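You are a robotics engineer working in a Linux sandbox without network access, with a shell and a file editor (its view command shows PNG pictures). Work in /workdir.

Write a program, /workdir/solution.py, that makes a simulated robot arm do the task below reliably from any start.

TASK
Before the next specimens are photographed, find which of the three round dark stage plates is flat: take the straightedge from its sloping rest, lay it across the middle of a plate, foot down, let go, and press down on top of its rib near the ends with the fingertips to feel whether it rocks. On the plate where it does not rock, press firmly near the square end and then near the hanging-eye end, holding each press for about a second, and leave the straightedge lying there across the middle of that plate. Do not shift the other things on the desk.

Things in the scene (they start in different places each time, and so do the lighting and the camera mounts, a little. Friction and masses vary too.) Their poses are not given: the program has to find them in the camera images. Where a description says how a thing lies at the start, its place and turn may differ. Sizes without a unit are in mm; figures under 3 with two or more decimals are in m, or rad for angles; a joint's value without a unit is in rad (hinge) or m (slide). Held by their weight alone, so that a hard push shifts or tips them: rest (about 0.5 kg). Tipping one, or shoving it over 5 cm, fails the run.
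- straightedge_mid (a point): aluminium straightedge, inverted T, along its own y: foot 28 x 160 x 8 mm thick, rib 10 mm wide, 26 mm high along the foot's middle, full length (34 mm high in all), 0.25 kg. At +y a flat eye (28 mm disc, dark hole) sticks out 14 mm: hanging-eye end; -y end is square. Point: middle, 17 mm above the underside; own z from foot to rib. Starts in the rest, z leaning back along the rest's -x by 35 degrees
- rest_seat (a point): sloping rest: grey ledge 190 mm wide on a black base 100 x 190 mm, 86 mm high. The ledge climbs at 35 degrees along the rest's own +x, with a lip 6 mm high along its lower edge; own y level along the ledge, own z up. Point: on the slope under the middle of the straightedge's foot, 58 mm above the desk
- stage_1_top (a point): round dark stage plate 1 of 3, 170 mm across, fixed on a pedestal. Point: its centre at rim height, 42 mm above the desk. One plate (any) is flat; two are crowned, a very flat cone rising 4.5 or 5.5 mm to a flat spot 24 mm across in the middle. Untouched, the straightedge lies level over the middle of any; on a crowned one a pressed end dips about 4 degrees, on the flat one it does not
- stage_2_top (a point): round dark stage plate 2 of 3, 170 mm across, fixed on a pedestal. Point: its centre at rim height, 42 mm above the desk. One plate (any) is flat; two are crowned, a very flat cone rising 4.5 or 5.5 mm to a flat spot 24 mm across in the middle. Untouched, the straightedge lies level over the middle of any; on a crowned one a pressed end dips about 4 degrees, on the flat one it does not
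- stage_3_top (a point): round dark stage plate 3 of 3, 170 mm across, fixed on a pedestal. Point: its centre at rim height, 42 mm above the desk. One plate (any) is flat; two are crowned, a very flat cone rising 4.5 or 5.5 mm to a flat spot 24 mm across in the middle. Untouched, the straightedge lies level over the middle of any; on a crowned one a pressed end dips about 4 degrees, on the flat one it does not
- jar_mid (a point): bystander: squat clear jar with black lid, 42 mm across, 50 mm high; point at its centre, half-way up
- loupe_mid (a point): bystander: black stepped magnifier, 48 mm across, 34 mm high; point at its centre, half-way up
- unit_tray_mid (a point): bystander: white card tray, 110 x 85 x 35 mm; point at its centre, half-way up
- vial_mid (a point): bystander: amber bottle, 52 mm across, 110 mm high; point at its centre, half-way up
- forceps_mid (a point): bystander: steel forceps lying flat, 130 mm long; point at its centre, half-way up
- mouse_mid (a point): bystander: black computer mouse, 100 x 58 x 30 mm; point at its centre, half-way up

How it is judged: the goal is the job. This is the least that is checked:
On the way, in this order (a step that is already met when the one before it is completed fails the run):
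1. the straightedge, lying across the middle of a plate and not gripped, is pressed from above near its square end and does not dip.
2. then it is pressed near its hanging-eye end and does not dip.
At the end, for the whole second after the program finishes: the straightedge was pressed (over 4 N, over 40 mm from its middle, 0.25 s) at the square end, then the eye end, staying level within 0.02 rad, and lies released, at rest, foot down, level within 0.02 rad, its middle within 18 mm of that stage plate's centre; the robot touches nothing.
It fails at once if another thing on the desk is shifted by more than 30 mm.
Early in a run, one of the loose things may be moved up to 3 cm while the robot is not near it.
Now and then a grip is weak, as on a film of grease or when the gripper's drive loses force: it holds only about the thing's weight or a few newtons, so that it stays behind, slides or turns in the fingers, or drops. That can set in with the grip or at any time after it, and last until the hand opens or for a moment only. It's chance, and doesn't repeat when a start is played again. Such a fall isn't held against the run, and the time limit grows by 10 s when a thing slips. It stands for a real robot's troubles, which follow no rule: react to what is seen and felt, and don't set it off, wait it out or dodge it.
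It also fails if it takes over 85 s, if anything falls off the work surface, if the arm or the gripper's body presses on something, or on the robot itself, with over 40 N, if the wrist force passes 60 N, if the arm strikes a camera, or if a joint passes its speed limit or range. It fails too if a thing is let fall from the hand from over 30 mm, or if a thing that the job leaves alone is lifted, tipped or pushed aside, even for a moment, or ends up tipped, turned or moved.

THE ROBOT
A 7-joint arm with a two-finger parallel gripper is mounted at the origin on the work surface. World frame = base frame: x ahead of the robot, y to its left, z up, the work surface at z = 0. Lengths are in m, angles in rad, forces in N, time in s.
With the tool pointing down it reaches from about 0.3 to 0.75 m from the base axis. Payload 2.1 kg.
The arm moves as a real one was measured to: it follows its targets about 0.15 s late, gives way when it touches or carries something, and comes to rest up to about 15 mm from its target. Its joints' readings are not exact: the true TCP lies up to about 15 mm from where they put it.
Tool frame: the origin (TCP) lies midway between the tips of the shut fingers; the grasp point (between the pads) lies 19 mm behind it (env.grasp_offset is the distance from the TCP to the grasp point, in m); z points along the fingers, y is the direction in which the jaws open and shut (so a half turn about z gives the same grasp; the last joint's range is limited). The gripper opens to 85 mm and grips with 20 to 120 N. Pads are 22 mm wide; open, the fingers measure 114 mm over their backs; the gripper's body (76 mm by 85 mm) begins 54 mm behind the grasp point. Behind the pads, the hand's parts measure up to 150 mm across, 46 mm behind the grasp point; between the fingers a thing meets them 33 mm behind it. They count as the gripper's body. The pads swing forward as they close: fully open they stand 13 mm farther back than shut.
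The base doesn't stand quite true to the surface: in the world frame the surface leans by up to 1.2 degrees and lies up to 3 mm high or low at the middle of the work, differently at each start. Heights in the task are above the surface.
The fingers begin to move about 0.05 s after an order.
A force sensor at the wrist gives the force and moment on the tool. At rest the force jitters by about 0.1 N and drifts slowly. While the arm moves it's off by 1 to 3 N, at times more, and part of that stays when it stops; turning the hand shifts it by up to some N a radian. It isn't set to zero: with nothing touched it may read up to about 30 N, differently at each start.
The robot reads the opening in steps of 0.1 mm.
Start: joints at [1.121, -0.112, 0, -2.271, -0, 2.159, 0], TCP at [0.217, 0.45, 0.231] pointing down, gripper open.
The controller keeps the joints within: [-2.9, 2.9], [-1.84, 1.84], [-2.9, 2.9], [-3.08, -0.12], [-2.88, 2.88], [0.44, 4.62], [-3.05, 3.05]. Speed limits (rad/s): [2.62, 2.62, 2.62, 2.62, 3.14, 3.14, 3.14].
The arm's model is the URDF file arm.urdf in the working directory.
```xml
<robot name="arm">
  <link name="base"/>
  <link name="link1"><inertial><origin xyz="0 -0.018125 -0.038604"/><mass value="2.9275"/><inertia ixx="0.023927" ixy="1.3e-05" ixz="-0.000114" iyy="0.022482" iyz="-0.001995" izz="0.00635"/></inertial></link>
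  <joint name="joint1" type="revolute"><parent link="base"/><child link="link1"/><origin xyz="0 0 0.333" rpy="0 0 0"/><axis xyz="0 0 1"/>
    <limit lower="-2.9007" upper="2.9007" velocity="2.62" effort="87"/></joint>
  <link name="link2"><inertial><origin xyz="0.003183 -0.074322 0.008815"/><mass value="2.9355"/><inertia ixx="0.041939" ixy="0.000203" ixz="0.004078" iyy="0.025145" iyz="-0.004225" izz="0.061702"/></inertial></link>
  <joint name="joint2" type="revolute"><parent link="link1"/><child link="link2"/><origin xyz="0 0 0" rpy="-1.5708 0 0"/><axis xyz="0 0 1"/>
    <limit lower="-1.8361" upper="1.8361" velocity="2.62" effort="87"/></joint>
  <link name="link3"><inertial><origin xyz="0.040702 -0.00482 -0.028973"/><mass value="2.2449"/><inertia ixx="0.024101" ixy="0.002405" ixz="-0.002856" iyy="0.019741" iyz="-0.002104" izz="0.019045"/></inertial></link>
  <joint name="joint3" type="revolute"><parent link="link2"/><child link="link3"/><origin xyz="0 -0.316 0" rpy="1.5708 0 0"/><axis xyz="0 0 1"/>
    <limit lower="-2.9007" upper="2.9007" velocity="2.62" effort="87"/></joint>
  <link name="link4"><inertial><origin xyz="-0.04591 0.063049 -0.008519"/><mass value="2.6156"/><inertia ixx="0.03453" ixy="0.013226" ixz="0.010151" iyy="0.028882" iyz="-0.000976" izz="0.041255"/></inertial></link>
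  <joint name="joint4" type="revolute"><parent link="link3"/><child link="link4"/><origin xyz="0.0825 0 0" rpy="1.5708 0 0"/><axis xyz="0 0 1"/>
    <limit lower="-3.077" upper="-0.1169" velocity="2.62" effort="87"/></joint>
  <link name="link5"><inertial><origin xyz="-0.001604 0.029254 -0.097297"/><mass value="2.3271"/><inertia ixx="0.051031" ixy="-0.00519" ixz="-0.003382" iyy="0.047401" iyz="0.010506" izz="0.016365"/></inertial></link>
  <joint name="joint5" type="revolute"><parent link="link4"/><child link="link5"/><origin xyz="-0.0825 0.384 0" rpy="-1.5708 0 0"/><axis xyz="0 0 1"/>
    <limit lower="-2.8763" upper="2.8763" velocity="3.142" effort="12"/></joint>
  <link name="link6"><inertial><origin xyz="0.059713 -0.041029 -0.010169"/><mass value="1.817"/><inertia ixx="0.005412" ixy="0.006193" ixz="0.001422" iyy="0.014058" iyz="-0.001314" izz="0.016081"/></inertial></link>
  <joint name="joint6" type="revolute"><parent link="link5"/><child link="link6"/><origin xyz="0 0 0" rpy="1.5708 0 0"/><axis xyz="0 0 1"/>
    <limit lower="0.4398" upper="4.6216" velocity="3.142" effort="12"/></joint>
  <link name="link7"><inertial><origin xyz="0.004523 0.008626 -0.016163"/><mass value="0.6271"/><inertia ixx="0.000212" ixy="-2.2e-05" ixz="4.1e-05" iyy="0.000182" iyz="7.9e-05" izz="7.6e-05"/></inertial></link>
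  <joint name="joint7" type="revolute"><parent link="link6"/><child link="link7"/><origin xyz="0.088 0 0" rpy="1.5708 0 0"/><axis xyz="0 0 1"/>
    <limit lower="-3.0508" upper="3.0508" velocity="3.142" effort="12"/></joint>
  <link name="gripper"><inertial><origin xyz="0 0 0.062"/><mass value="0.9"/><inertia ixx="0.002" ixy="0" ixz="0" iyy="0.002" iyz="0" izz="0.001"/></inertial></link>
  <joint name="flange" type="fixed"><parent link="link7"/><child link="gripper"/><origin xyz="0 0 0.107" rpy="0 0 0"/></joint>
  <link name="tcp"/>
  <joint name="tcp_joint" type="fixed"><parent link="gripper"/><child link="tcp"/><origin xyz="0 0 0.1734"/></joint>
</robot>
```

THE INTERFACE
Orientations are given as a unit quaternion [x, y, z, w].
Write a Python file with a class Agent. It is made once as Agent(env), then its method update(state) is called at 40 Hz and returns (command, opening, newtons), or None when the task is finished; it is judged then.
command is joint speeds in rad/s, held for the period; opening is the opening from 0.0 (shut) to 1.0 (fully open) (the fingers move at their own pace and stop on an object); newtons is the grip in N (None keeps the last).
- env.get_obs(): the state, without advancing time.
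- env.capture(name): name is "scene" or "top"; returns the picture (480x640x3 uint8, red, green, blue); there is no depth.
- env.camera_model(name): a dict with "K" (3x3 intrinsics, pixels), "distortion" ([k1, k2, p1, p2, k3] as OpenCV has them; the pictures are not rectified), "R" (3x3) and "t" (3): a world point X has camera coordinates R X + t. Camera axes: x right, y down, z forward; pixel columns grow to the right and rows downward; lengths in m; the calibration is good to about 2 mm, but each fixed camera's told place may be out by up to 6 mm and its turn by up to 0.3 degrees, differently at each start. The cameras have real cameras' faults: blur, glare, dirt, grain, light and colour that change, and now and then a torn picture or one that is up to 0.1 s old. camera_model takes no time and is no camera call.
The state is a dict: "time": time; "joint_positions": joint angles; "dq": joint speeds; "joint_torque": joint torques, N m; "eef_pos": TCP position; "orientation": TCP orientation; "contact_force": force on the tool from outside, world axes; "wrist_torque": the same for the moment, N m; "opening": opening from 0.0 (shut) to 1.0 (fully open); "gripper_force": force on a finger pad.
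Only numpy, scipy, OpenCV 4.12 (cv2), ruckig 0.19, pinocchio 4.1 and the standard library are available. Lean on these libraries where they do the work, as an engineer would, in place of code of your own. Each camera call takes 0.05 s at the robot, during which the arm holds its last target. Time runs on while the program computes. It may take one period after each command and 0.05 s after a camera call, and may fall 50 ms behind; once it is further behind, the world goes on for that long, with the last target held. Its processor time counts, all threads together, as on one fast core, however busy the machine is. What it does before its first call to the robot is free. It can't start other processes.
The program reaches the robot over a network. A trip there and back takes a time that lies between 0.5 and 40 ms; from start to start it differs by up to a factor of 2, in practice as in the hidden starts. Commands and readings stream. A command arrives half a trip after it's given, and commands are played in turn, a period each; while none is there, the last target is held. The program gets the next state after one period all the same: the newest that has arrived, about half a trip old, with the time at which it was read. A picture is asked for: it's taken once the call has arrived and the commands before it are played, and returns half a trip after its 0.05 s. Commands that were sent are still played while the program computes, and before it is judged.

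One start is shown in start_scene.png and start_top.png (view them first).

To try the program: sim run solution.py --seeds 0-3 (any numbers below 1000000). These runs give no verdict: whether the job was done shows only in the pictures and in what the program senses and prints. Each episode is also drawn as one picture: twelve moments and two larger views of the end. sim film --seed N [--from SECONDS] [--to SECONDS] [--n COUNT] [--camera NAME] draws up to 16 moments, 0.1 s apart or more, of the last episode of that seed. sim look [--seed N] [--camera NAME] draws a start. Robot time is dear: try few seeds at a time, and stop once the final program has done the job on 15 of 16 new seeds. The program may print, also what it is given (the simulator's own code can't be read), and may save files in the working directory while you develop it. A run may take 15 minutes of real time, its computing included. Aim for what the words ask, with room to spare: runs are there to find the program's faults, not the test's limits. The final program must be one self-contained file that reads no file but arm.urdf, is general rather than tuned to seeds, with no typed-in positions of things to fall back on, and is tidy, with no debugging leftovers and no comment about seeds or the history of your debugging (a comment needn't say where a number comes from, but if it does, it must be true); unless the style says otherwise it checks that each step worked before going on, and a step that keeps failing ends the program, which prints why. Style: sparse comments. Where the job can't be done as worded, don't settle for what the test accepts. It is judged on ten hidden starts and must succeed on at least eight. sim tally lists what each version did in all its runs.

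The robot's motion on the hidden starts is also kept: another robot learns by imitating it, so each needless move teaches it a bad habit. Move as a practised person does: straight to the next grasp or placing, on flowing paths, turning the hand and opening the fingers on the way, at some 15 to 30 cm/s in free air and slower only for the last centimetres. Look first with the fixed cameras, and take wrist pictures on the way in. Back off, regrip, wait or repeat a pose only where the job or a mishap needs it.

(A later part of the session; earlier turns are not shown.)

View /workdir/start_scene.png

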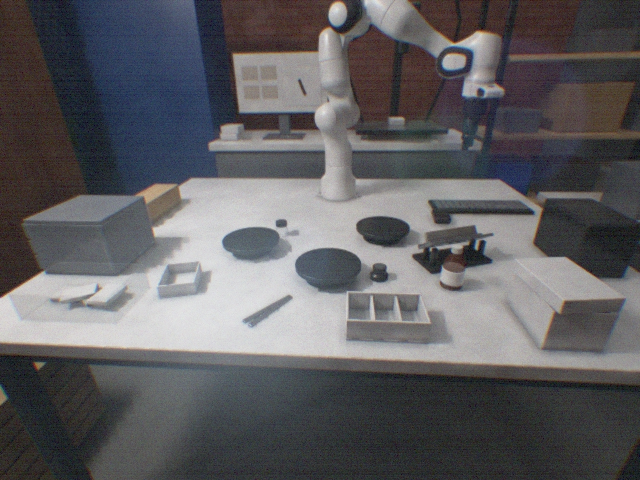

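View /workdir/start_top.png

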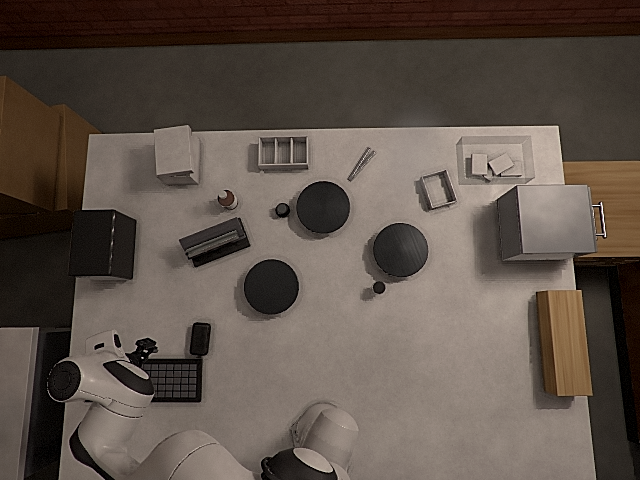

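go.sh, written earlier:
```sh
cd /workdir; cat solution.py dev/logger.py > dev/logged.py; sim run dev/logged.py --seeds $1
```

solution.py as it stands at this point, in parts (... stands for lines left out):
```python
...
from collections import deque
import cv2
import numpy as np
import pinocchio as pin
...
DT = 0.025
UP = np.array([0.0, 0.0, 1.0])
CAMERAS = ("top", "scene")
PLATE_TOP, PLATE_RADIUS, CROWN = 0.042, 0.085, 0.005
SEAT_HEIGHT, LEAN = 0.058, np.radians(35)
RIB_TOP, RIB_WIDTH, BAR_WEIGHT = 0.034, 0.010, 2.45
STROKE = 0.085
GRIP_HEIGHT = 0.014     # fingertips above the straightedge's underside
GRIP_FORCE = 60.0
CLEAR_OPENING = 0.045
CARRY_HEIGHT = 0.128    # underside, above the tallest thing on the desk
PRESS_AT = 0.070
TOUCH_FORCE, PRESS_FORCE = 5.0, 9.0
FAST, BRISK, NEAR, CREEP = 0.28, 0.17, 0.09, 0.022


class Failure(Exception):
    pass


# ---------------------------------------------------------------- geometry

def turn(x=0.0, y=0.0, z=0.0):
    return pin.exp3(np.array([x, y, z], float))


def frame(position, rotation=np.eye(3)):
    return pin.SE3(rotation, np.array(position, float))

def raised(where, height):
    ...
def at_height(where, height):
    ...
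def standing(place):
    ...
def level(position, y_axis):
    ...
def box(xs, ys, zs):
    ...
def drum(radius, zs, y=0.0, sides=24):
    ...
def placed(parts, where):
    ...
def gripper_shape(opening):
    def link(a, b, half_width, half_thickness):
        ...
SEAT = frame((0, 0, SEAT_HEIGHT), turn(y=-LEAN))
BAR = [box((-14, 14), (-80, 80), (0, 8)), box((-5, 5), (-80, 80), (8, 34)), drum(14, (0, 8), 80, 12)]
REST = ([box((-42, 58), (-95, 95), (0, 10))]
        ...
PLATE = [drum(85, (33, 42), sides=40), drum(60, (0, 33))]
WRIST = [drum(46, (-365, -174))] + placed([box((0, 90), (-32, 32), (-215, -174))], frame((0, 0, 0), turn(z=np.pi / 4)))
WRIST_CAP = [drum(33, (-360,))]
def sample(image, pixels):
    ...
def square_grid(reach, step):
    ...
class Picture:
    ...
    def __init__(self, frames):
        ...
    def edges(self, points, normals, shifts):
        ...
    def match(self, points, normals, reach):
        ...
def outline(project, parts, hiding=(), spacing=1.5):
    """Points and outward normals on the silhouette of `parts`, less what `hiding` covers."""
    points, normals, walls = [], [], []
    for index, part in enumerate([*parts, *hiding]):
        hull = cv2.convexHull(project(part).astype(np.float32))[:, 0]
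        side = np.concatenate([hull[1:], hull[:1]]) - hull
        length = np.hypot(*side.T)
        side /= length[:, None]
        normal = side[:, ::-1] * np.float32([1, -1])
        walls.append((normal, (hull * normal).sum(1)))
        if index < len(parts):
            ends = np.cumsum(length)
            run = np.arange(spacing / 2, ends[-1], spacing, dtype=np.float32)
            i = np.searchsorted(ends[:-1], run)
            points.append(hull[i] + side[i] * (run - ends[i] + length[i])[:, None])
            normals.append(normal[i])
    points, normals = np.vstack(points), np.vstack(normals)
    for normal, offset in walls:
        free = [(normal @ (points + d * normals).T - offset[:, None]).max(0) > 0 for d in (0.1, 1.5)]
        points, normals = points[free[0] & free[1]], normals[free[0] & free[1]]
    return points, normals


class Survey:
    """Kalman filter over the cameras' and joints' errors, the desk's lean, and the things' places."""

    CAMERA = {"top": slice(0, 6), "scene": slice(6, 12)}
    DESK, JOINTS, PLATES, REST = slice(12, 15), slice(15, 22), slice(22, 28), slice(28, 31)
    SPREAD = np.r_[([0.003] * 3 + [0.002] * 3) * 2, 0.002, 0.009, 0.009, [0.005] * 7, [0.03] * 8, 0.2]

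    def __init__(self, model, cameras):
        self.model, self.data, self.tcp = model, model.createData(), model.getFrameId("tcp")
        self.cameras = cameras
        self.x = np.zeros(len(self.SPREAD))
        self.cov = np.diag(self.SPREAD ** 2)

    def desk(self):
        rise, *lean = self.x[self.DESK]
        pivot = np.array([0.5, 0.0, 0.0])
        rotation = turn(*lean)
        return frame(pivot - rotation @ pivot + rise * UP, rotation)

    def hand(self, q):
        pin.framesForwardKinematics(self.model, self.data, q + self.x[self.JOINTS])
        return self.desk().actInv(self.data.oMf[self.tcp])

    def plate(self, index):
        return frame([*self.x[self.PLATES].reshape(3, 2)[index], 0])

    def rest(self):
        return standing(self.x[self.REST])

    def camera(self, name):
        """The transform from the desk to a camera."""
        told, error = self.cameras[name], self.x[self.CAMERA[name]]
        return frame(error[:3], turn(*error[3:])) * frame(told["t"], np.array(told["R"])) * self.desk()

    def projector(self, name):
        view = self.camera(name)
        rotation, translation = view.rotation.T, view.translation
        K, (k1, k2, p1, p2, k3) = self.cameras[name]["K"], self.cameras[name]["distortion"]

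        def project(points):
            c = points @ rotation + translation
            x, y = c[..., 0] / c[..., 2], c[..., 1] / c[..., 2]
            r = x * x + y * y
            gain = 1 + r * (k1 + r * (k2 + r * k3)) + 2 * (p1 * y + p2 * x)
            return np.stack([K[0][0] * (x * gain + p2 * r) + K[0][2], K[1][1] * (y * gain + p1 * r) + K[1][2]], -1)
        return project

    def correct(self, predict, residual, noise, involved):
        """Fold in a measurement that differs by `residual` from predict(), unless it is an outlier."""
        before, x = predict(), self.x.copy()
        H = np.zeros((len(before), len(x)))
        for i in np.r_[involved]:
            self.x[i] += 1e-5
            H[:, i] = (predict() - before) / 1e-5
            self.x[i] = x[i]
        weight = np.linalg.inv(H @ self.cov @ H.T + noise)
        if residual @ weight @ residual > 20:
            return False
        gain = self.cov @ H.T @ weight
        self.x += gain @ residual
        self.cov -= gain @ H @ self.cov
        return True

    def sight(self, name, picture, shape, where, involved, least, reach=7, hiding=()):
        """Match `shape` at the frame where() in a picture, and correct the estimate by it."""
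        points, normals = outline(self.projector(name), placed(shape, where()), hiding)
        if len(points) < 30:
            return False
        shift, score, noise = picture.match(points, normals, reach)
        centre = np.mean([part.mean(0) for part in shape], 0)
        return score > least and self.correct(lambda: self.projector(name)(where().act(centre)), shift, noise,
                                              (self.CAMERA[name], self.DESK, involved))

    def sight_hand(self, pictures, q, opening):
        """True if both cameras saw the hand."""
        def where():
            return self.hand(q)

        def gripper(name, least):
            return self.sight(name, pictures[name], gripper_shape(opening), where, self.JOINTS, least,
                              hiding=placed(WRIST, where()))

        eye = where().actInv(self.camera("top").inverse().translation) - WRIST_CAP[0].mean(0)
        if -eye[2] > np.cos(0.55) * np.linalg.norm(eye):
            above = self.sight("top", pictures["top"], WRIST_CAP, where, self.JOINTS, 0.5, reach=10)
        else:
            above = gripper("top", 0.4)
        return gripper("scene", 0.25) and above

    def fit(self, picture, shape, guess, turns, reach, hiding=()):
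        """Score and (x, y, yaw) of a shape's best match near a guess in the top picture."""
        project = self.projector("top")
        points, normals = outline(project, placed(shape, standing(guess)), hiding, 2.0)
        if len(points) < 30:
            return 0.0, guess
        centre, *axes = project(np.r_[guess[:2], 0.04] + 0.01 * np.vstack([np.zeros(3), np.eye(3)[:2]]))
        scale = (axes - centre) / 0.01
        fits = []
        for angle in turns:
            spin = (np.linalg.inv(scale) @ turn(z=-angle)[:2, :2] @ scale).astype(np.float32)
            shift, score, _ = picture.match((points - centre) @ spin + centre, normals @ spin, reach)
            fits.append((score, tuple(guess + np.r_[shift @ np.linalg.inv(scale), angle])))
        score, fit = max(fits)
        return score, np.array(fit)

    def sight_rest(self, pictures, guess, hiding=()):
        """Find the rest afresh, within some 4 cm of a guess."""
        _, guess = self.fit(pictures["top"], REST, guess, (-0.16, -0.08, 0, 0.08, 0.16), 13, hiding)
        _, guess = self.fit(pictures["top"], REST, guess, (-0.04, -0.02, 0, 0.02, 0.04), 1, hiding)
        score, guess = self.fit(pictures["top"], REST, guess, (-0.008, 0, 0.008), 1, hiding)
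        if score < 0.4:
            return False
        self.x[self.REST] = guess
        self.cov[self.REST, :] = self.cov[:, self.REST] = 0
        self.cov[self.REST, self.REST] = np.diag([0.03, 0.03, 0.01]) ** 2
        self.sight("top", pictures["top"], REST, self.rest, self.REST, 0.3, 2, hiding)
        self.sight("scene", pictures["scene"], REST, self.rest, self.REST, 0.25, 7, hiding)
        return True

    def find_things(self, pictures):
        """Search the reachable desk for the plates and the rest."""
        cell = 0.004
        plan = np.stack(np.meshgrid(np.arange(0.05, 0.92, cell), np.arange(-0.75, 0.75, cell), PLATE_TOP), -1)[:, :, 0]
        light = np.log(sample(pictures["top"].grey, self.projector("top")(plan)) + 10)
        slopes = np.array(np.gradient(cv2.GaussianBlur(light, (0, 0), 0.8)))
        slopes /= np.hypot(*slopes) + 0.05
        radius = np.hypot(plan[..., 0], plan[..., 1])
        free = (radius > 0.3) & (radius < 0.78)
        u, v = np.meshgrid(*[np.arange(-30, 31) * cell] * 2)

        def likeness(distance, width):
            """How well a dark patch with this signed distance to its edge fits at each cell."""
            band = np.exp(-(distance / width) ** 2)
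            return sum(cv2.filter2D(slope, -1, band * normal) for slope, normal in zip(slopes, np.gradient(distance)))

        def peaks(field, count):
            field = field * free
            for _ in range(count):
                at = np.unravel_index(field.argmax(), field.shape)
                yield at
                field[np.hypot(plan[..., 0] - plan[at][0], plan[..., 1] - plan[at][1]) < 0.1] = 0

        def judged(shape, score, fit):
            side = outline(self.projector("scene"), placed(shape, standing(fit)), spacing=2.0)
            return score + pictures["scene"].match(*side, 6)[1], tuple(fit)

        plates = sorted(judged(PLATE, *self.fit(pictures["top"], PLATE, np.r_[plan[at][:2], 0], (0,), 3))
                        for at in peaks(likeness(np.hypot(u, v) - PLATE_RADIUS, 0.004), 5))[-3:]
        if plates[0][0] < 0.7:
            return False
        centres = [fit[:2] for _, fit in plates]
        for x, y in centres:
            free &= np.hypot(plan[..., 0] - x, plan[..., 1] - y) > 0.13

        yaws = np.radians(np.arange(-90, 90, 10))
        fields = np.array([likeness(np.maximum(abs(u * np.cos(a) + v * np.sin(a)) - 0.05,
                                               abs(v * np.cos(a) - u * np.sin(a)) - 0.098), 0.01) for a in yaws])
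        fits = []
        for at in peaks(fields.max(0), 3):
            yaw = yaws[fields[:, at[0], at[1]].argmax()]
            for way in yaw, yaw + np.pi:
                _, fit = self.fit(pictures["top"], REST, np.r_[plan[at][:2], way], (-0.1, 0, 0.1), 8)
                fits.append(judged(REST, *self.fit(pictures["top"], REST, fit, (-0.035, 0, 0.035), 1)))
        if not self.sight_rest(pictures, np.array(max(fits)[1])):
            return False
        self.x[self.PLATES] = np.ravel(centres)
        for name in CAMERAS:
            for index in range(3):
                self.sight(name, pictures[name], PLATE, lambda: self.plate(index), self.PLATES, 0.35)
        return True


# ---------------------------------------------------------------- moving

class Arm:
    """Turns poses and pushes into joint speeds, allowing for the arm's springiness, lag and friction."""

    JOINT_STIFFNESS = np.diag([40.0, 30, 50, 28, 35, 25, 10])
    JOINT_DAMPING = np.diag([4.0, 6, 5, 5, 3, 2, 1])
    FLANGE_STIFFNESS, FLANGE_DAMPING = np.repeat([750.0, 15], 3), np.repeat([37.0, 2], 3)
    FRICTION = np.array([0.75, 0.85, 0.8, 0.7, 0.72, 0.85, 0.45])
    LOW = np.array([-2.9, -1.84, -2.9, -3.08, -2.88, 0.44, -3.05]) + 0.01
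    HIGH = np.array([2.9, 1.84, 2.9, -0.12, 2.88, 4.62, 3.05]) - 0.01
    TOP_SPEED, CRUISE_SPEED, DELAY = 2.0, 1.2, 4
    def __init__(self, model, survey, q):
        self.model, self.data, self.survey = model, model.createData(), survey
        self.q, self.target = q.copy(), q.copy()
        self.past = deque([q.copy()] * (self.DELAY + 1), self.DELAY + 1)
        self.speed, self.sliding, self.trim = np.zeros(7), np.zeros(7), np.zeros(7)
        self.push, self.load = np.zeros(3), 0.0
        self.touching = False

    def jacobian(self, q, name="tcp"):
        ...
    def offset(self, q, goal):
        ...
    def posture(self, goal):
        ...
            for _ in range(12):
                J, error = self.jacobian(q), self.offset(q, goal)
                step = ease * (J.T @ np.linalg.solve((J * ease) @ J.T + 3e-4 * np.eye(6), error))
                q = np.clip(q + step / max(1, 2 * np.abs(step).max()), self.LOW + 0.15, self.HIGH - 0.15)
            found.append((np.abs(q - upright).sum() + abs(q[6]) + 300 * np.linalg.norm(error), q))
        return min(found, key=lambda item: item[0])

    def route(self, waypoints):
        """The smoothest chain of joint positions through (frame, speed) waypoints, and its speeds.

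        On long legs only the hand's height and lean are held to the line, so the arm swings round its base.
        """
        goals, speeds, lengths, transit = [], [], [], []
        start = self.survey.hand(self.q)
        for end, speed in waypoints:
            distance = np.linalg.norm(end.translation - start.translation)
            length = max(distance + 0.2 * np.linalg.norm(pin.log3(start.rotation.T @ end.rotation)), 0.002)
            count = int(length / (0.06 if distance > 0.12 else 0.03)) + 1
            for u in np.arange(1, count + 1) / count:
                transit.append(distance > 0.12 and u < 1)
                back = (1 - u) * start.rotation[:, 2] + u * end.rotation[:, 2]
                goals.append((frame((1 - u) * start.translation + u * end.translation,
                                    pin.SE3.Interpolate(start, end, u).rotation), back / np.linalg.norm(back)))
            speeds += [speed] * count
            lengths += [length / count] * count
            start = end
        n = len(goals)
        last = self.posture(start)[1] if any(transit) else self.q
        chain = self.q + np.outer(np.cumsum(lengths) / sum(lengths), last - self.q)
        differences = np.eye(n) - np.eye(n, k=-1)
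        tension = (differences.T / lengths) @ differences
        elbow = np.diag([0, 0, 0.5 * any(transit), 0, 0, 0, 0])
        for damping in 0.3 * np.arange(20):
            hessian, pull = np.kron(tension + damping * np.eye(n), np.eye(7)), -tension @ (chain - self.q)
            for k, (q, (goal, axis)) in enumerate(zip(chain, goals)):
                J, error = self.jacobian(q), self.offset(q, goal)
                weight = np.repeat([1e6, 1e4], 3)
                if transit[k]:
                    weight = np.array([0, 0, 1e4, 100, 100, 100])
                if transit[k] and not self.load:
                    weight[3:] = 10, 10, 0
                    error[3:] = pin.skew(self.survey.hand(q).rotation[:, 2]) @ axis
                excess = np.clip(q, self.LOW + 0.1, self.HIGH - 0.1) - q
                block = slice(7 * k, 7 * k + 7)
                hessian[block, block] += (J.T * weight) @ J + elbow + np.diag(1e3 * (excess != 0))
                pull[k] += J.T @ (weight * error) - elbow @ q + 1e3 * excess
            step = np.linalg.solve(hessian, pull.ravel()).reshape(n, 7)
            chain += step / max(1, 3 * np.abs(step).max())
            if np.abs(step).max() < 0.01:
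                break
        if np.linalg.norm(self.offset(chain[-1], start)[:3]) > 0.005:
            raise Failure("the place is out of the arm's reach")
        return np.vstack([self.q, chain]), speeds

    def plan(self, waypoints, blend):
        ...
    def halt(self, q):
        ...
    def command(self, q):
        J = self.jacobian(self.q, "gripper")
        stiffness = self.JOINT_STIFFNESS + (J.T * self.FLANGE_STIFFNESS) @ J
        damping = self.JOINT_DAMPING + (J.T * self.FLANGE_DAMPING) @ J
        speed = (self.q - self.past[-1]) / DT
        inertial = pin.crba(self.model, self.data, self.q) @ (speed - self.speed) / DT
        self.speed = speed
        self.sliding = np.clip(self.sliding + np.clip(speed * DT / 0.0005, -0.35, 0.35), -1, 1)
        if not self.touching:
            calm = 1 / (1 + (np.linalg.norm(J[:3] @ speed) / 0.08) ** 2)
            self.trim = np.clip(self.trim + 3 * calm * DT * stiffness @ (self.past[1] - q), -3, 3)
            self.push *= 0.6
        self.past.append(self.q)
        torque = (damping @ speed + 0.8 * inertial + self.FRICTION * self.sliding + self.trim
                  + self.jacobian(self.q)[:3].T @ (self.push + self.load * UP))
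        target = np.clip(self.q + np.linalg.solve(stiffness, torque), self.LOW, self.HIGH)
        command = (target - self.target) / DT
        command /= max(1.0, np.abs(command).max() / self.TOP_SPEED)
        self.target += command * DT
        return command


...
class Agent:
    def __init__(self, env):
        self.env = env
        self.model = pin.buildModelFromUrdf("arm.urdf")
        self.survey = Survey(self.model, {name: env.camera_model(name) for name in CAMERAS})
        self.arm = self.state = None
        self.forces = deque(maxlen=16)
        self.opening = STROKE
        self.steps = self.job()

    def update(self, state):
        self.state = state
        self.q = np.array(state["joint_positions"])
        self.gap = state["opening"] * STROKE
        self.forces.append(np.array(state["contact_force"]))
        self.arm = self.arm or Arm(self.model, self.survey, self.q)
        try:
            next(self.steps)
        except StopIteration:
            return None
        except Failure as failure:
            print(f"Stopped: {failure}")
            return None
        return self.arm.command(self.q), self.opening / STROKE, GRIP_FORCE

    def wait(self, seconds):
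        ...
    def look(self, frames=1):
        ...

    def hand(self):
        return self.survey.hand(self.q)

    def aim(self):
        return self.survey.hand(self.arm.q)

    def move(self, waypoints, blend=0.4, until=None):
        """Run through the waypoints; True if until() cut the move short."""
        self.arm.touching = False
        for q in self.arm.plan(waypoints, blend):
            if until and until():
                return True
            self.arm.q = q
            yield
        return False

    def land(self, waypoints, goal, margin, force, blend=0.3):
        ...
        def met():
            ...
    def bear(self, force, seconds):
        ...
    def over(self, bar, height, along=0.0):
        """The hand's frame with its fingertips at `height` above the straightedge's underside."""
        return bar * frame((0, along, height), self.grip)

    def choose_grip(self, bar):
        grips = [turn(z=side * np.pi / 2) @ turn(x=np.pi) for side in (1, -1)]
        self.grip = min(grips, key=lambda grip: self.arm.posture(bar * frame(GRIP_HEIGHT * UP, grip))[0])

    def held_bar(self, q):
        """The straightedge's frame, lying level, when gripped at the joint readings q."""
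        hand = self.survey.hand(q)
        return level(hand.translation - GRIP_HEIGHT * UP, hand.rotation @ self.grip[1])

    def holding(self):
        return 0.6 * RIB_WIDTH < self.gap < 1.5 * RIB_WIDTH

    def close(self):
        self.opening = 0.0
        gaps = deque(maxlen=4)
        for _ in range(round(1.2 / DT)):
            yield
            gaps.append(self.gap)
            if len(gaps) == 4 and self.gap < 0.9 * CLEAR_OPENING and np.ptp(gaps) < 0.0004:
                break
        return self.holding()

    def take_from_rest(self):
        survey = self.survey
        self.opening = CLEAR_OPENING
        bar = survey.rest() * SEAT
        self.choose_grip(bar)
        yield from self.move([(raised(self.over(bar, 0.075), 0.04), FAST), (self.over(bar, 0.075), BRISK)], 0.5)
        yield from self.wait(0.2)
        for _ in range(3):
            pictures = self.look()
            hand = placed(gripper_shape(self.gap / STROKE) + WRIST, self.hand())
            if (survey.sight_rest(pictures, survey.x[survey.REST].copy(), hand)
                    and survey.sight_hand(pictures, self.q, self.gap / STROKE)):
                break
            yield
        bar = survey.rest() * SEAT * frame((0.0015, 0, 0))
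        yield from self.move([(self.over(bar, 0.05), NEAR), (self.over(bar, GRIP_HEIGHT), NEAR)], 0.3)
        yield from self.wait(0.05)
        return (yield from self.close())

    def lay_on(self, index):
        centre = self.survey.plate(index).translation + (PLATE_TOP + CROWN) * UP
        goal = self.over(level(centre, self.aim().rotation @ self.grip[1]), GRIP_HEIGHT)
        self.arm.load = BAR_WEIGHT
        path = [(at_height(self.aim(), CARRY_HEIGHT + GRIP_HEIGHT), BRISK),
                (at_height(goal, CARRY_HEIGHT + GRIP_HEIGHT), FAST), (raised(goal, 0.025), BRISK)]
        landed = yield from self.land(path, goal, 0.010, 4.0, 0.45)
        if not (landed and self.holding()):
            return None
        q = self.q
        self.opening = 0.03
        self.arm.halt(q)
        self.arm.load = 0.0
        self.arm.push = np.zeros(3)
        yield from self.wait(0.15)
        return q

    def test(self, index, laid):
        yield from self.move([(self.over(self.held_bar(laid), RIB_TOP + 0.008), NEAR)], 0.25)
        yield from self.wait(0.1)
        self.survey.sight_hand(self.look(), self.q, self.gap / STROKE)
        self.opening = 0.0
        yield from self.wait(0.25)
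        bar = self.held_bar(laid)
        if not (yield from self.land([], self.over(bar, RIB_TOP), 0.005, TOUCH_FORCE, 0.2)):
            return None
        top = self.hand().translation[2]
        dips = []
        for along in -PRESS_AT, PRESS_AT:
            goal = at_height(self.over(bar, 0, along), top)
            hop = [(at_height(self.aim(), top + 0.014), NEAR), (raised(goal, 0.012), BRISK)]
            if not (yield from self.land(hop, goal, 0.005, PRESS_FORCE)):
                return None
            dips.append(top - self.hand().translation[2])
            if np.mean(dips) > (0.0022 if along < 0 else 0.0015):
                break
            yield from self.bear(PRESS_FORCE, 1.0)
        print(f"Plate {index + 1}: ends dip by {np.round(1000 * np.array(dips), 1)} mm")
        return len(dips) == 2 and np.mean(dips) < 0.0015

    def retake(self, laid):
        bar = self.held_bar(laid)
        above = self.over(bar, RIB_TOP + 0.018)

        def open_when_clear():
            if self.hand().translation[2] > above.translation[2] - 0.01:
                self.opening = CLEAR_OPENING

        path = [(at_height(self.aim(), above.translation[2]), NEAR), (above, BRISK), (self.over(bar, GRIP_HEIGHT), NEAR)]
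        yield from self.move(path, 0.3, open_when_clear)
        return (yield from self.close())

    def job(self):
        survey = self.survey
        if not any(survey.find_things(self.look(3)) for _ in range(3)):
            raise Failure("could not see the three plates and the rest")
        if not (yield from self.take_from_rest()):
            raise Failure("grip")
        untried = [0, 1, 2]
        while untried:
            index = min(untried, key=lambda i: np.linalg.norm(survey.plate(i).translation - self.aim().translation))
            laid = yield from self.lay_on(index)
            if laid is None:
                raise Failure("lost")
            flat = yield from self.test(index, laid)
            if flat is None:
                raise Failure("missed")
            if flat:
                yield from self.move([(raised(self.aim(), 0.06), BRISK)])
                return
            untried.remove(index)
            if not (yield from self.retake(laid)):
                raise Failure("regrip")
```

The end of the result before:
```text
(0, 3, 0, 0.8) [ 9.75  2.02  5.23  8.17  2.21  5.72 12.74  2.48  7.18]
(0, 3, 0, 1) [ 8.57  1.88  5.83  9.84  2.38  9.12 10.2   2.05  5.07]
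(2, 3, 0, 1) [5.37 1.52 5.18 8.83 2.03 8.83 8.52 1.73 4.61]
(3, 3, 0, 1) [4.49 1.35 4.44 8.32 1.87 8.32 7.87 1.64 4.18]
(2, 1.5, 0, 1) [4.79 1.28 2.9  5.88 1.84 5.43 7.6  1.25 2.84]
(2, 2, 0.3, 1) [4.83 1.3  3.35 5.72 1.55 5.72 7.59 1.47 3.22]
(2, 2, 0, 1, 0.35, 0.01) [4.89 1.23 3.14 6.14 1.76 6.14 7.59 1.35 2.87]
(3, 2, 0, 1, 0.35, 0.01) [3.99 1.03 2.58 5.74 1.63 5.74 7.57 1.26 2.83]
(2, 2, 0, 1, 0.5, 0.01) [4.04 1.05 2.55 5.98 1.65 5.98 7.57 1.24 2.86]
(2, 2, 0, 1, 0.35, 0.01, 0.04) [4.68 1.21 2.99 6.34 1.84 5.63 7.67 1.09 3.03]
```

```bash
cd /workdir; cat > dev/t12.py <<'E'
import sys;sys.path.insert(0,'.')
from solution import *; import pickle,glob
np.set_printoptions(suppress=True,linewidth=200,precision=2)
m=pin.buildModelFromUrdf('arm.urdf'); R=[]; ims=[]
for f in sorted(glob.glob('dev/data/g*.pkl')):
    d=pickle.load(open(f,'rb')); s=Survey(m,{n:d[n+'_cam'] for n in CAMERAS}); P={n:Picture(d[n]) for n in CAMERAS}; s.find_things(P); bar=s.rest()*SEAT; pr=s.projector('top'); r=[]
    g=np.log(P['top'].grey+10); blob=cv2.morphologyEx(g,cv2.MORPH_BLACKHAT,np.ones((1,1)))
    for y in(.086,-.086):
        c=pr(bar.act(np.array([0,y,.008])))+square_grid(1.5,.5); a=np.arange(8)*np.pi/4; ring=sample(g,c[:,None]+2.4*np.c_[np.cos(a),np.sin(a)]); mid=sample(g,c[:,None])[:,0]
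        r.append((np.sort(ring,1)[:,1:4].mean(1)-mid).max())
    R.append(r); u,v=pr(bar.translation).astype(int); im=d['top'][0][v-22:v+22,u-40:u+40,::-1]; ims.append(cv2.resize(((im/im.max())**.6*255).astype('u1'),None,fx=4,fy=4,interpolation=cv2.INTER_CUBIC))
print(np.array(R).T, np.sort(-np.diff(R)[:,0]))
cv2.imwrite('dev/z.png',np.vstack([np.hstack(ims[i:i+6]) for i in range(0,48,6)]))
E
python3 dev/t12.py
```

View /workdir/dev/z.png

```text
[[0.9  1.04 0.85 1.02 0.66 0.55 1.05 0.7  1.17 0.4  0.94 1.1  0.95 0.44 0.73 1.   0.07 0.89 0.6  1.04 0.62 0.77 0.79 0.87 1.   0.5  0.73 0.78 1.09 0.92 0.37 0.77 0.85 1.18 0.79 0.9  1.   0.96 0.89
  1.18 0.93 0.74 0.65 1.14 0.63 1.29 1.35 1.25]
 [0.07 0.49 0.25 0.33 0.27 0.28 0.51 0.15 0.09 0.04 0.29 0.33 0.57 0.29 0.45 0.36 0.57 0.29 0.23 0.17 0.19 0.66 0.38 0.24 0.19 0.23 0.24 0.64 0.65 0.15 0.09 0.62 0.2  0.01 0.7  0.45 0.49 0.47 0.11
  0.29 0.16 0.13 0.3  0.92 0.1  0.56 0.32 0.29]] [-0.5   0.09  0.11  0.15  0.15  0.15  0.23  0.27  0.27  0.28  0.28  0.35  0.37  0.38  0.38  0.39  0.41  0.43  0.44  0.45  0.48  0.49  0.52  0.52  0.54  0.55  0.55  0.6   0.6   0.61  0.63  0.64  0.64
  0.65  0.68  0.72  0.77  0.78  0.78  0.78  0.81  0.82  0.87  0.89  0.96  1.03  1.08  1.17]
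```

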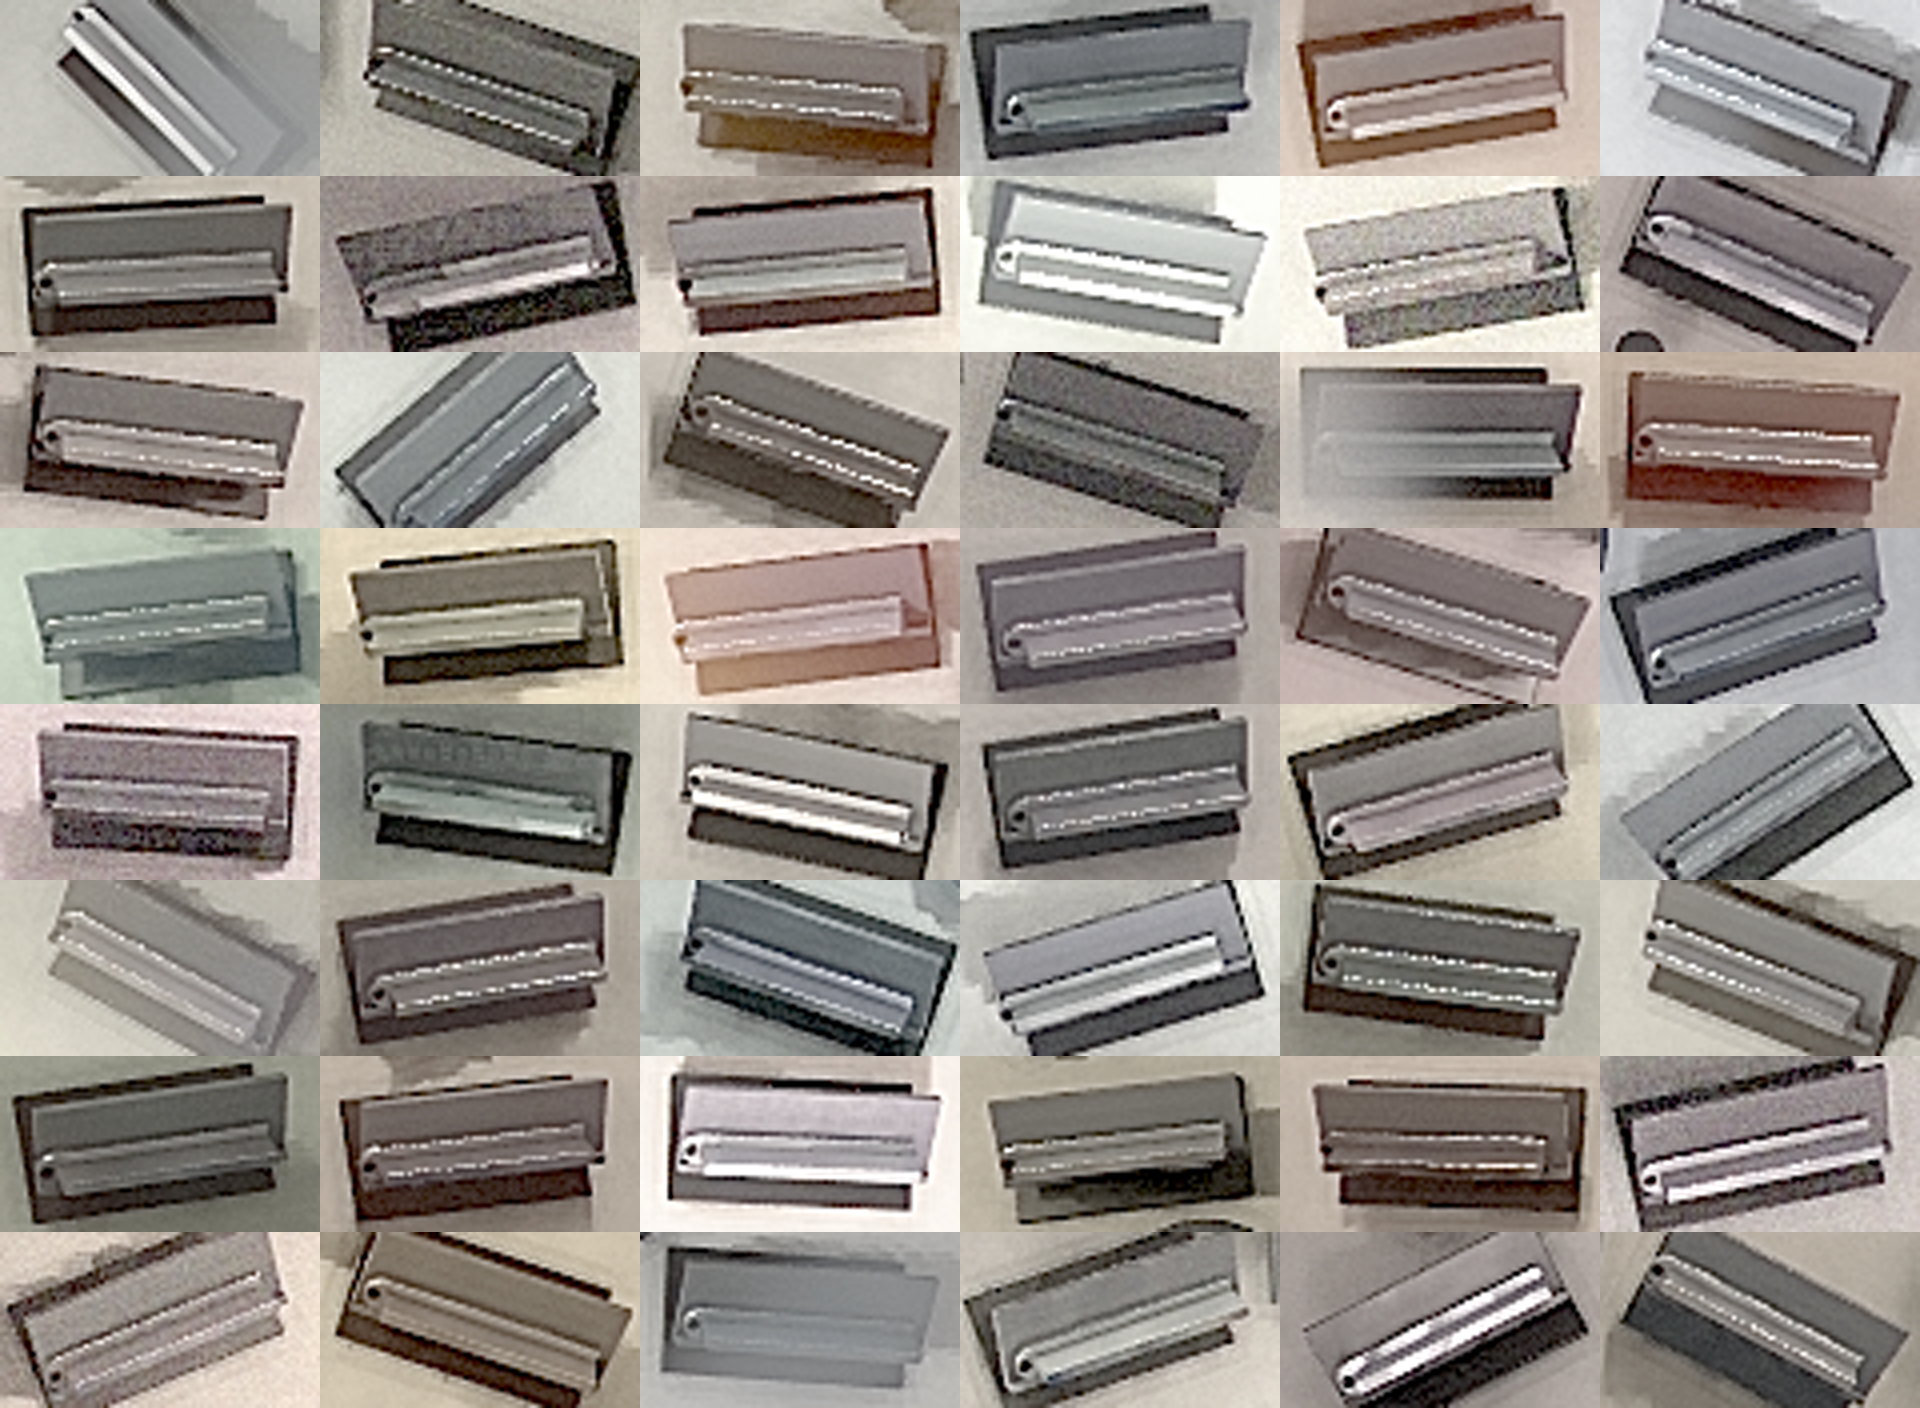

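```bash
cd /workdir; python3 - <<'E'
s=open('solution.py').read()
def rep(a,b):
    global s
    assert a in s,a; s=s.replace(a,b)
def cut(a,b,new):
    global s
    i=s.index(a); j=s.index(b,i) if b else len(s); s=s[:i]+new+s[j:]
rep('[40.0, 30, 50, 28, 35, 25, 10]','[40.0, 30, 50, 25, 35, 25, 10]')
rep('    FRICTION = np.array([0.75, 0.85, 0.8, 0.7, 0.72, 0.85, 0.45])','    ROTOR_INERTIA = np.diag([0.15, 0.25, 0.1, 0.12, 0.02, 0.05, 0.03])\n    FRICTION = np.array([0.8, 1.15, 0.82, 0.85, 0.78, 0.86, 0.47])')
rep('''        self.speed, self.sliding, self.trim = np.zeros(7), np.zeros(7), np.zeros(7)
''','''        self.path = deque()
        self.sliding, self.trim = np.zeros(7), np.zeros(7)
''')
cut('    def halt(','        target = np.clip(self.q +','''    def brake(self):
        """Come to a smooth stop a little farther along the path."""
        path = np.array([self.q, *self.path])
        ticks = np.cumsum(np.linspace(1, 0, 10)[1:])
        self.path = deque(np.column_stack([np.interp(ticks, np.arange(len(path)), joint) for joint in path.T]))

    def halt(self, q):
        self.q = q.copy()
        self.path.clear()
        self.past.extend([self.q] * len(self.past))

    def command(self, q):
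        if self.path:
            self.q = self.path.popleft()
        coming = [self.path[min(i, len(self.path) - 1)] if self.path else self.q for i in range(3)]
        speeds = np.diff([self.past[-2], self.past[-1], self.q, *coming], axis=0) / DT
        J = self.jacobian(self.q, "gripper")
        stiffness = self.JOINT_STIFFNESS + (J.T * self.FLANGE_STIFFNESS) @ J
        damping = self.JOINT_DAMPING + (J.T * self.FLANGE_DAMPING) @ J
        inertia = self.ROTOR_INERTIA + pin.crba(self.model, self.data, self.q)
        self.sliding = np.clip(self.sliding + np.clip(speeds[-1] / 0.01, -0.35, 0.35), -1, 1)
        if not self.touching:
            calm = 1 / (1 + (np.linalg.norm(J[:3] @ speeds[1]) / 0.08) ** 2)
            self.trim = np.clip(self.trim + 1.8 * calm * DT * stiffness @ (self.past[1] - q), -3, 3)
            self.push *= 0.6
        self.past.append(self.q)
        torque = (inertia @ (speeds[2] - speeds[0]) / (2 * DT) + damping @ speeds[1] + self.FRICTION * self.sliding
                  + self.trim + self.jacobian(self.q)[:3].T @ (self.push + self.load * UP))
''')
rep('''class Failure(Exception):
    pass
''','''class Failure(Exception):
    """The job cannot go on."""


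class Mishap(Exception):
    """The straightedge is not where it was thought to be."""
''')
rep('self.opening = STROKE\n','self.opening, self.squeeze = STROKE, GRIP_FORCE\n')
rep('self.opening / STROKE, GRIP_FORCE','self.opening / STROKE, self.squeeze')
cut('    def move(self','    def bear(','''    def move(self, waypoints, blend=0.4, until=lambda: False):
        """Run through the waypoints; True if until() cut in, with the arm still under way."""
        self.arm.touching = False
        self.arm.path = deque(self.arm.plan(waypoints, blend))
        while self.arm.path:
            if until():
                return True
            yield
        return False

    def stop(self):
        self.arm.brake()
        while self.arm.path:
            yield

    def land(self, waypoints, goal, margin, force, blend=0.3, abort=lambda: False):
        """Follow the waypoints, creep down through `goal` and bear on what is met; False if nothing is."""
        def met():
            forces = np.array(self.forces)
            self.unloaded = np.median(forces[:-4], 0)
            away = self.hand().translation - goal.translation
            limit = 2.5 if away[2] < margin else 7.0
            return abort() or np.hypot(*away[:2]) < 0.01 and (forces[-2:, 2] - self.unloaded[2]).min() > limit

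        waypoints = waypoints + [(raised(goal, margin), NEAR), (raised(goal, -0.014), CREEP)]
        if not (yield from self.move(waypoints, blend, met)) or abort():
            return False
        self.arm.halt(self.q)
        self.arm.touching = True
        self.arm.push = -0.6 * force * UP
        return (yield from self.settle(force))

    def settle(self, force):
        heights = deque(maxlen=6)
        for _ in range(round(2.5 / DT)):
            yield from self.bear(force, DT)
            heights.append(self.hand().translation[2])
            firm = (np.array(self.forces)[-4:, 2] - self.unloaded[2]).min() > 0.6 * force
            if firm and len(heights) == 6 and np.ptp(heights) < 0.0003:
                return True
        return False

''')
cut('    def held_bar(',None,'''    def holding(self):
        return 0.5 * RIB_WIDTH < self.gap < 1.3 * RIB_WIDTH

    def approach(self, bar):
        """Bring the open hand to where the cameras can see it beside the straightedge."""
        self.opening = CLEAR_OPENING
        self.choose_grip(bar)
        hover = self.over(bar, 0.075)
        yield from self.move([(at_height(hover, max(hover.translation[2] + 0.04, 0.15)), FAST), (hover, BRISK)], 0.5)
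        yield from self.wait(0.2)

    def approach_rest(self):
        """The straightedge's frame in the rest, seen again from close by in case the rest has moved."""
        survey = self.survey
        yield from self.approach(survey.rest() * SEAT)
        for _ in range(3):
            pictures = self.look()
            hand = placed(gripper_shape(self.gap / STROKE) + WRIST, self.hand())
            if (survey.sight_rest(pictures, survey.x[survey.REST].copy(), hand)
                    and survey.sight_hand(pictures, self.q, self.gap / STROKE)):
                break
            yield
        return survey.rest() * SEAT * frame((0.0015, 0, 0))

    def grasp(self, bar):
        """From nearby, hop over the rib, go down on either side of it and close."""
        def height():
            return bar.actInv(self.hand().translation)[2]

        def open_when_clear():
            if height() > RIB_TOP + 0.004 or self.gap > RIB_WIDTH / 2:
                self.opening = CLEAR_OPENING

        clear = RIB_TOP + 0.018
        path = [(self.over(bar, clear), BRISK), (self.over(bar, GRIP_HEIGHT), NEAR)]
        if height() < clear - 0.005:
            path.insert(0, (raised(self.aim(), clear - height()), NEAR))
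        self.squeeze = GRIP_FORCE
        yield from self.move(path, 0.3, open_when_clear)
        self.opening = 0.0
        gaps = deque(maxlen=3)
        for _ in range(round(1.2 / DT)):
            yield
            gaps.append(self.gap)
            if len(gaps) == 3 and self.gap < 0.9 * CLEAR_OPENING and np.ptp(gaps) < 0.0004:
                break
        if not self.holding():
            raise Mishap(f"the fingers closed to {1000 * self.gap:.0f} mm, not on the rib")

    def carry(self, index):
        """Take the straightedge to a plate and set it down; False if it stays behind."""
        start, centre = self.aim(), self.survey.plate(index).translation + (PLATE_TOP + CROWN) * UP
        goal = self.over(level(centre, start.rotation @ self.grip[1]), GRIP_HEIGHT)
        goal = goal * frame((0, 0, 0), turn(z=self.arm.spare_turn(goal)))
        height = CARRY_HEIGHT + GRIP_HEIGHT
        path = [(at_height(start, height), BRISK), (at_height(goal, height), FAST), (raised(goal, 0.025), BRISK)]
        self.arm.load = BAR_WEIGHT
        landed = yield from self.land(path, goal, 0.009, 4.0, 0.45, lambda: not self.holding())
        if landed and self.hand().translation[2] > goal.translation[2] + 0.005:
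            # It may have turned in the fingers: ease the grip so that it beds down level.
            self.squeeze = 20.0
            yield from self.bear(7.0, 0.3)
            landed = yield from self.settle(7.0)
        self.arm.load = 0.0
        if landed and self.holding():
            return True
        self.last_held = self.hand()
        yield from self.stop()
        if np.linalg.norm(self.last_held.translation - start.translation) < 0.045:
            return False
        raise Mishap("the straightedge slipped out of the fingers")

    def let_go(self):
        """Open, rise over the rib and shut the fingers; returns the straightedge's frame."""
        laid = self.q
        self.arm.halt(laid)
        self.arm.push = np.zeros(3)
        self.opening, self.squeeze = 0.03, GRIP_FORCE
        yield from self.wait(0.1)
        height = max(self.hand().translation[2] + 0.03, PLATE_TOP + RIB_TOP + 0.01)
        yield from self.move([(at_height(self.aim(), height), NEAR)], 0.25)
        yield from self.wait(0.1)
        self.survey.sight_hand(self.look(), self.q, self.gap / STROKE)
        self.opening = 0.0
        yield from self.wait(0.15)
        hand = self.survey.hand(laid)
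        return at_height(level(hand.translation, hand.rotation @ self.grip[1]), PLATE_TOP)

    def try_plate(self, bar):
        """The straightedge's frame as felt, and how far the pressed ends sank below its middle."""
        goal = self.over(bar, RIB_TOP)
        if not (yield from self.land([], goal, self.aim().translation[2] - goal.translation[2], TOUCH_FORCE, 0.2)):
            raise Mishap("the fingertips did not find the rib")
        top = self.hand().translation[2]
        bar = at_height(bar, top - RIB_TOP)
        dips = []
        for along in -PRESS_AT, PRESS_AT:
            goal = self.over(bar, RIB_TOP, along)
            hop = [(at_height(self.aim(), top + 0.014), NEAR), (raised(goal, 0.012), BRISK)]
            if not (yield from self.land(hop, goal, 0.006, PRESS_FORCE)):
                raise Mishap("the fingertips missed the end of the rib")
            dips.append(top - self.hand().translation[2])
            if np.mean(dips) > (0.0022 if along < 0 else 0.0015):
                break
            yield from self.bear(PRESS_FORCE, 1.0)
        return bar, dips

    def search(self):
        self.opening = CLEAR_OPENING
        here = self.aim()
        bearing = np.arctan2(here.translation[1], here.translation[0])
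        back = self.over(level((0.32 * np.cos(bearing), 0.32 * np.sin(bearing), 0.22), here.rotation @ self.grip[1]), 0)
        yield from self.move([(at_height(here, max(here.translation[2], 0.14)), BRISK), (back, FAST)])
        yield from self.wait(0.2)
        self.look(3)
        raise Failure("lost")

    def job(self):
        survey = self.survey
        if not any(survey.find_things(self.look(3)) for _ in range(3)):
            raise Failure("could not see the three plates and the rest")
        bar = yield from self.approach_rest()
        untried = [0, 1, 2]
        while untried:
            index = min(untried, key=lambda i: np.linalg.norm(survey.plate(i).translation - bar.translation))
            try:
                yield from self.grasp(bar)
                if not (yield from self.carry(index)):
                    print("The straightedge stayed behind.")
                    continue
                bar = yield from self.let_go()
                print("offset", np.round(1000 * (bar.translation - survey.plate(index).translation), 1))
                bar, dips = yield from self.try_plate(bar)
            except Mishap as mishap:
                print(mishap)
                bar = yield from self.search()
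                continue
            print(f"Plate {index + 1}: ends dip by {np.round(1000 * np.array(dips), 1)} mm", bar.translation[2])
            if len(dips) == 2 and np.mean(dips) < 0.0015:
                yield from self.move([(raised(self.aim(), 0.06), BRISK)])
                return
            untried.remove(index)
''')
rep('    def route(self','''    def spare_turn(self, goal):
        """The turn about the hand's axis that keeps the last joint well inside its range at `goal`."""
        def last_joint(where):
            return np.arctan2(*where.translation[1::-1]) - np.arctan2(*where.rotation[1::-1, 0])

        needed = (last_joint(goal) + np.pi) % (2 * np.pi) - np.pi
        return np.clip(needed, -2.5, 2.5) - needed

    def route(self''')
open('solution.py','w').write(s)
E
cat > dev/dropper.py <<'E'

_Logged=Agent
class Agent(_Logged):
    """Development only: lets the straightedge fall once, part-way through a carry."""
    def __init__(s,env):
        super().__init__(env); r=np.random.default_rng(int(abs(env.camera_model('top')['t'][1])*1e7)+SALT); s._frac=r.uniform(.2,.68); s._nth=r.choice(NTH); s._n=0; s._in=False; s._open=0; s._len=0
    def update(s,st):
        r=super().update(st)
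        if r is None: return r
        c=s._tag()=='carry/land/move'
        if c and not s._in: s._n+=1; s._len=len(s.arm.path)
        s._in=c
        if c and s._n==s._nth and s._frac and 1-len(s.arm.path)/s._len>s._frac:
            print('DROP',round(st['time'],2),round(s._frac,2),s.hand().translation.round(3)); s._frac=0; s._open=7
        if s._open: s._open-=1; return r[0],.0125/STROKE,r[2]
        return r
E
cat > dev/drop.sh <<'E'
cd /workdir; (cat solution.py dev/logger.py; echo "SALT=${3:-0}; NTH=$2"; cat dev/dropper.py) > dev/dropped.py; sim run dev/dropped.py --seeds $1
E
bash dev/go.sh 2-5
```

```text
seed 2: ran (7.2 s, 0.2 s of it while the program computed)
  peaks (forces smoothed over 0.04 s; joint_speed as a share of its limit): {'wrist_N': 6.26, 'joint_speed': 0.42}
  printed:
       rest/top [-0.   0.2] 0.91 
       rest/scene [-1.2 -3. ] 0.57 
       rest/top [-0. -0.] 0.90 
       rest/scene [-0.  -0.2] 0.58 
       hand/top [0.8 2.2] 0.70 
       hand/scene [-0.  -4.8] 0.43 
    the fingers closed to 32 mm, not on the rib
    Stopped: lost
    log r04585_0.pkl
seed 3: ran (24.44 s, 0.2 s of it while the program computed)
  peaks (forces smoothed over 0.04 s; joint_speed as a share of its limit): {'wrist_N': 9.61, 'joint_speed': 0.39}
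  printed:
       rest/top [ 0.2 -0. ] 0.81 
       rest/scene [1.4 0.6] 0.48 
       rest/top [-0. -0.] 0.78 
       rest/scene [-0.  -0.2] 0.47 
       hand/top [-1.  6.] 0.44 
       hand/scene [-2.2 -3.4] 0.52 
       cap/top [ 2.6 -5.6] 0.94 REJECTED
       hand/scene [-0.2 -2. ] 0.74 
    offset [ 0.9 -0.2 42. ]
    Plate 1: ends dip by [3.6] mm 0.05071396711609012
       cap/top [ 1.  -2.4] 0.91 
       hand/scene [1.4 2.2] 0.54 
    offset [ 4.6  2.9 42. ]
    Plate 2: ends dip by [0.3 0. ] mm 0.0471940903782902
    log r10778_0.pkl
seed 4: ran (34.56 s, 0.19 s of it while the program computed)
  peaks (forces smoothed over 0.04 s; joint_speed as a share of its limit): {'wrist_N': 8.73, 'joint_speed': 0.39}
  printed:
       rest/top [-0. -0.] 0.89 
       rest/scene [-1.2 -3.4] 0.69 
       rest/top [-0. -0.] 0.90 
       rest/scene [-0.4 -0.4] 0.63 
       hand/top [-2.6  1. ] 0.45 
       hand/scene [0.4 0.2] 0.52 
       cap/top [1.4 3. ] 0.92 
       hand/scene [1.2 0.4] 0.52 
    offset [-3.2  1.5 42. ]
    Plate 1: ends dip by [3.] mm 0.05005848969706486
       cap/top [ 1.8 -0.4] 0.97 
       hand/scene [ 0.6 -4. ] 0.63 REJECTED
    offset [-0.4 -1.9 42. ]
    Plate 2: ends dip by [4.] mm 0.05014027510905822
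       cap/top [ 1.4 -0.6] 0.95 
       hand/scene [ 1.4 -0. ] 0.64 
    offset [ 2.8  1.9 42. ]
    Plate 3: ends dip by [0.1 0.2] mm 0.044728408925862675
    log r02692_0.pkl
seed 5: ran (8.43 s, 0.2 s of it while the program computed)
  peaks (forces smoothed over 0.04 s; joint_speed as a share of its limit): {'wrist_N': 7.53, 'joint_speed': 0.36}
  printed:
       rest/top [-0. -0.] 0.77 
       rest/scene [-0.8 -2. ] 0.67 
       rest/top [0.2 0.2] 0.77 
       rest/scene [ 0.4 -0.2] 0.68 
       hand/top [1.2 0.8] 0.48 
       hand/scene [-0.2 -4.4] 0.73 
    the fingers closed to 34 mm, not on the rib
    Stopped: lost
    log r28633_0.pkl
seed 2 drawn, picture: /workdir/pics/film_55_2.png
seed 3 drawn, picture: /workdir/pics/film_55_3.png
seed 4 drawn, picture: /workdir/pics/film_55_4.png
seed 5 drawn, picture: /workdir/pics/film_55_5.png
4 run
```

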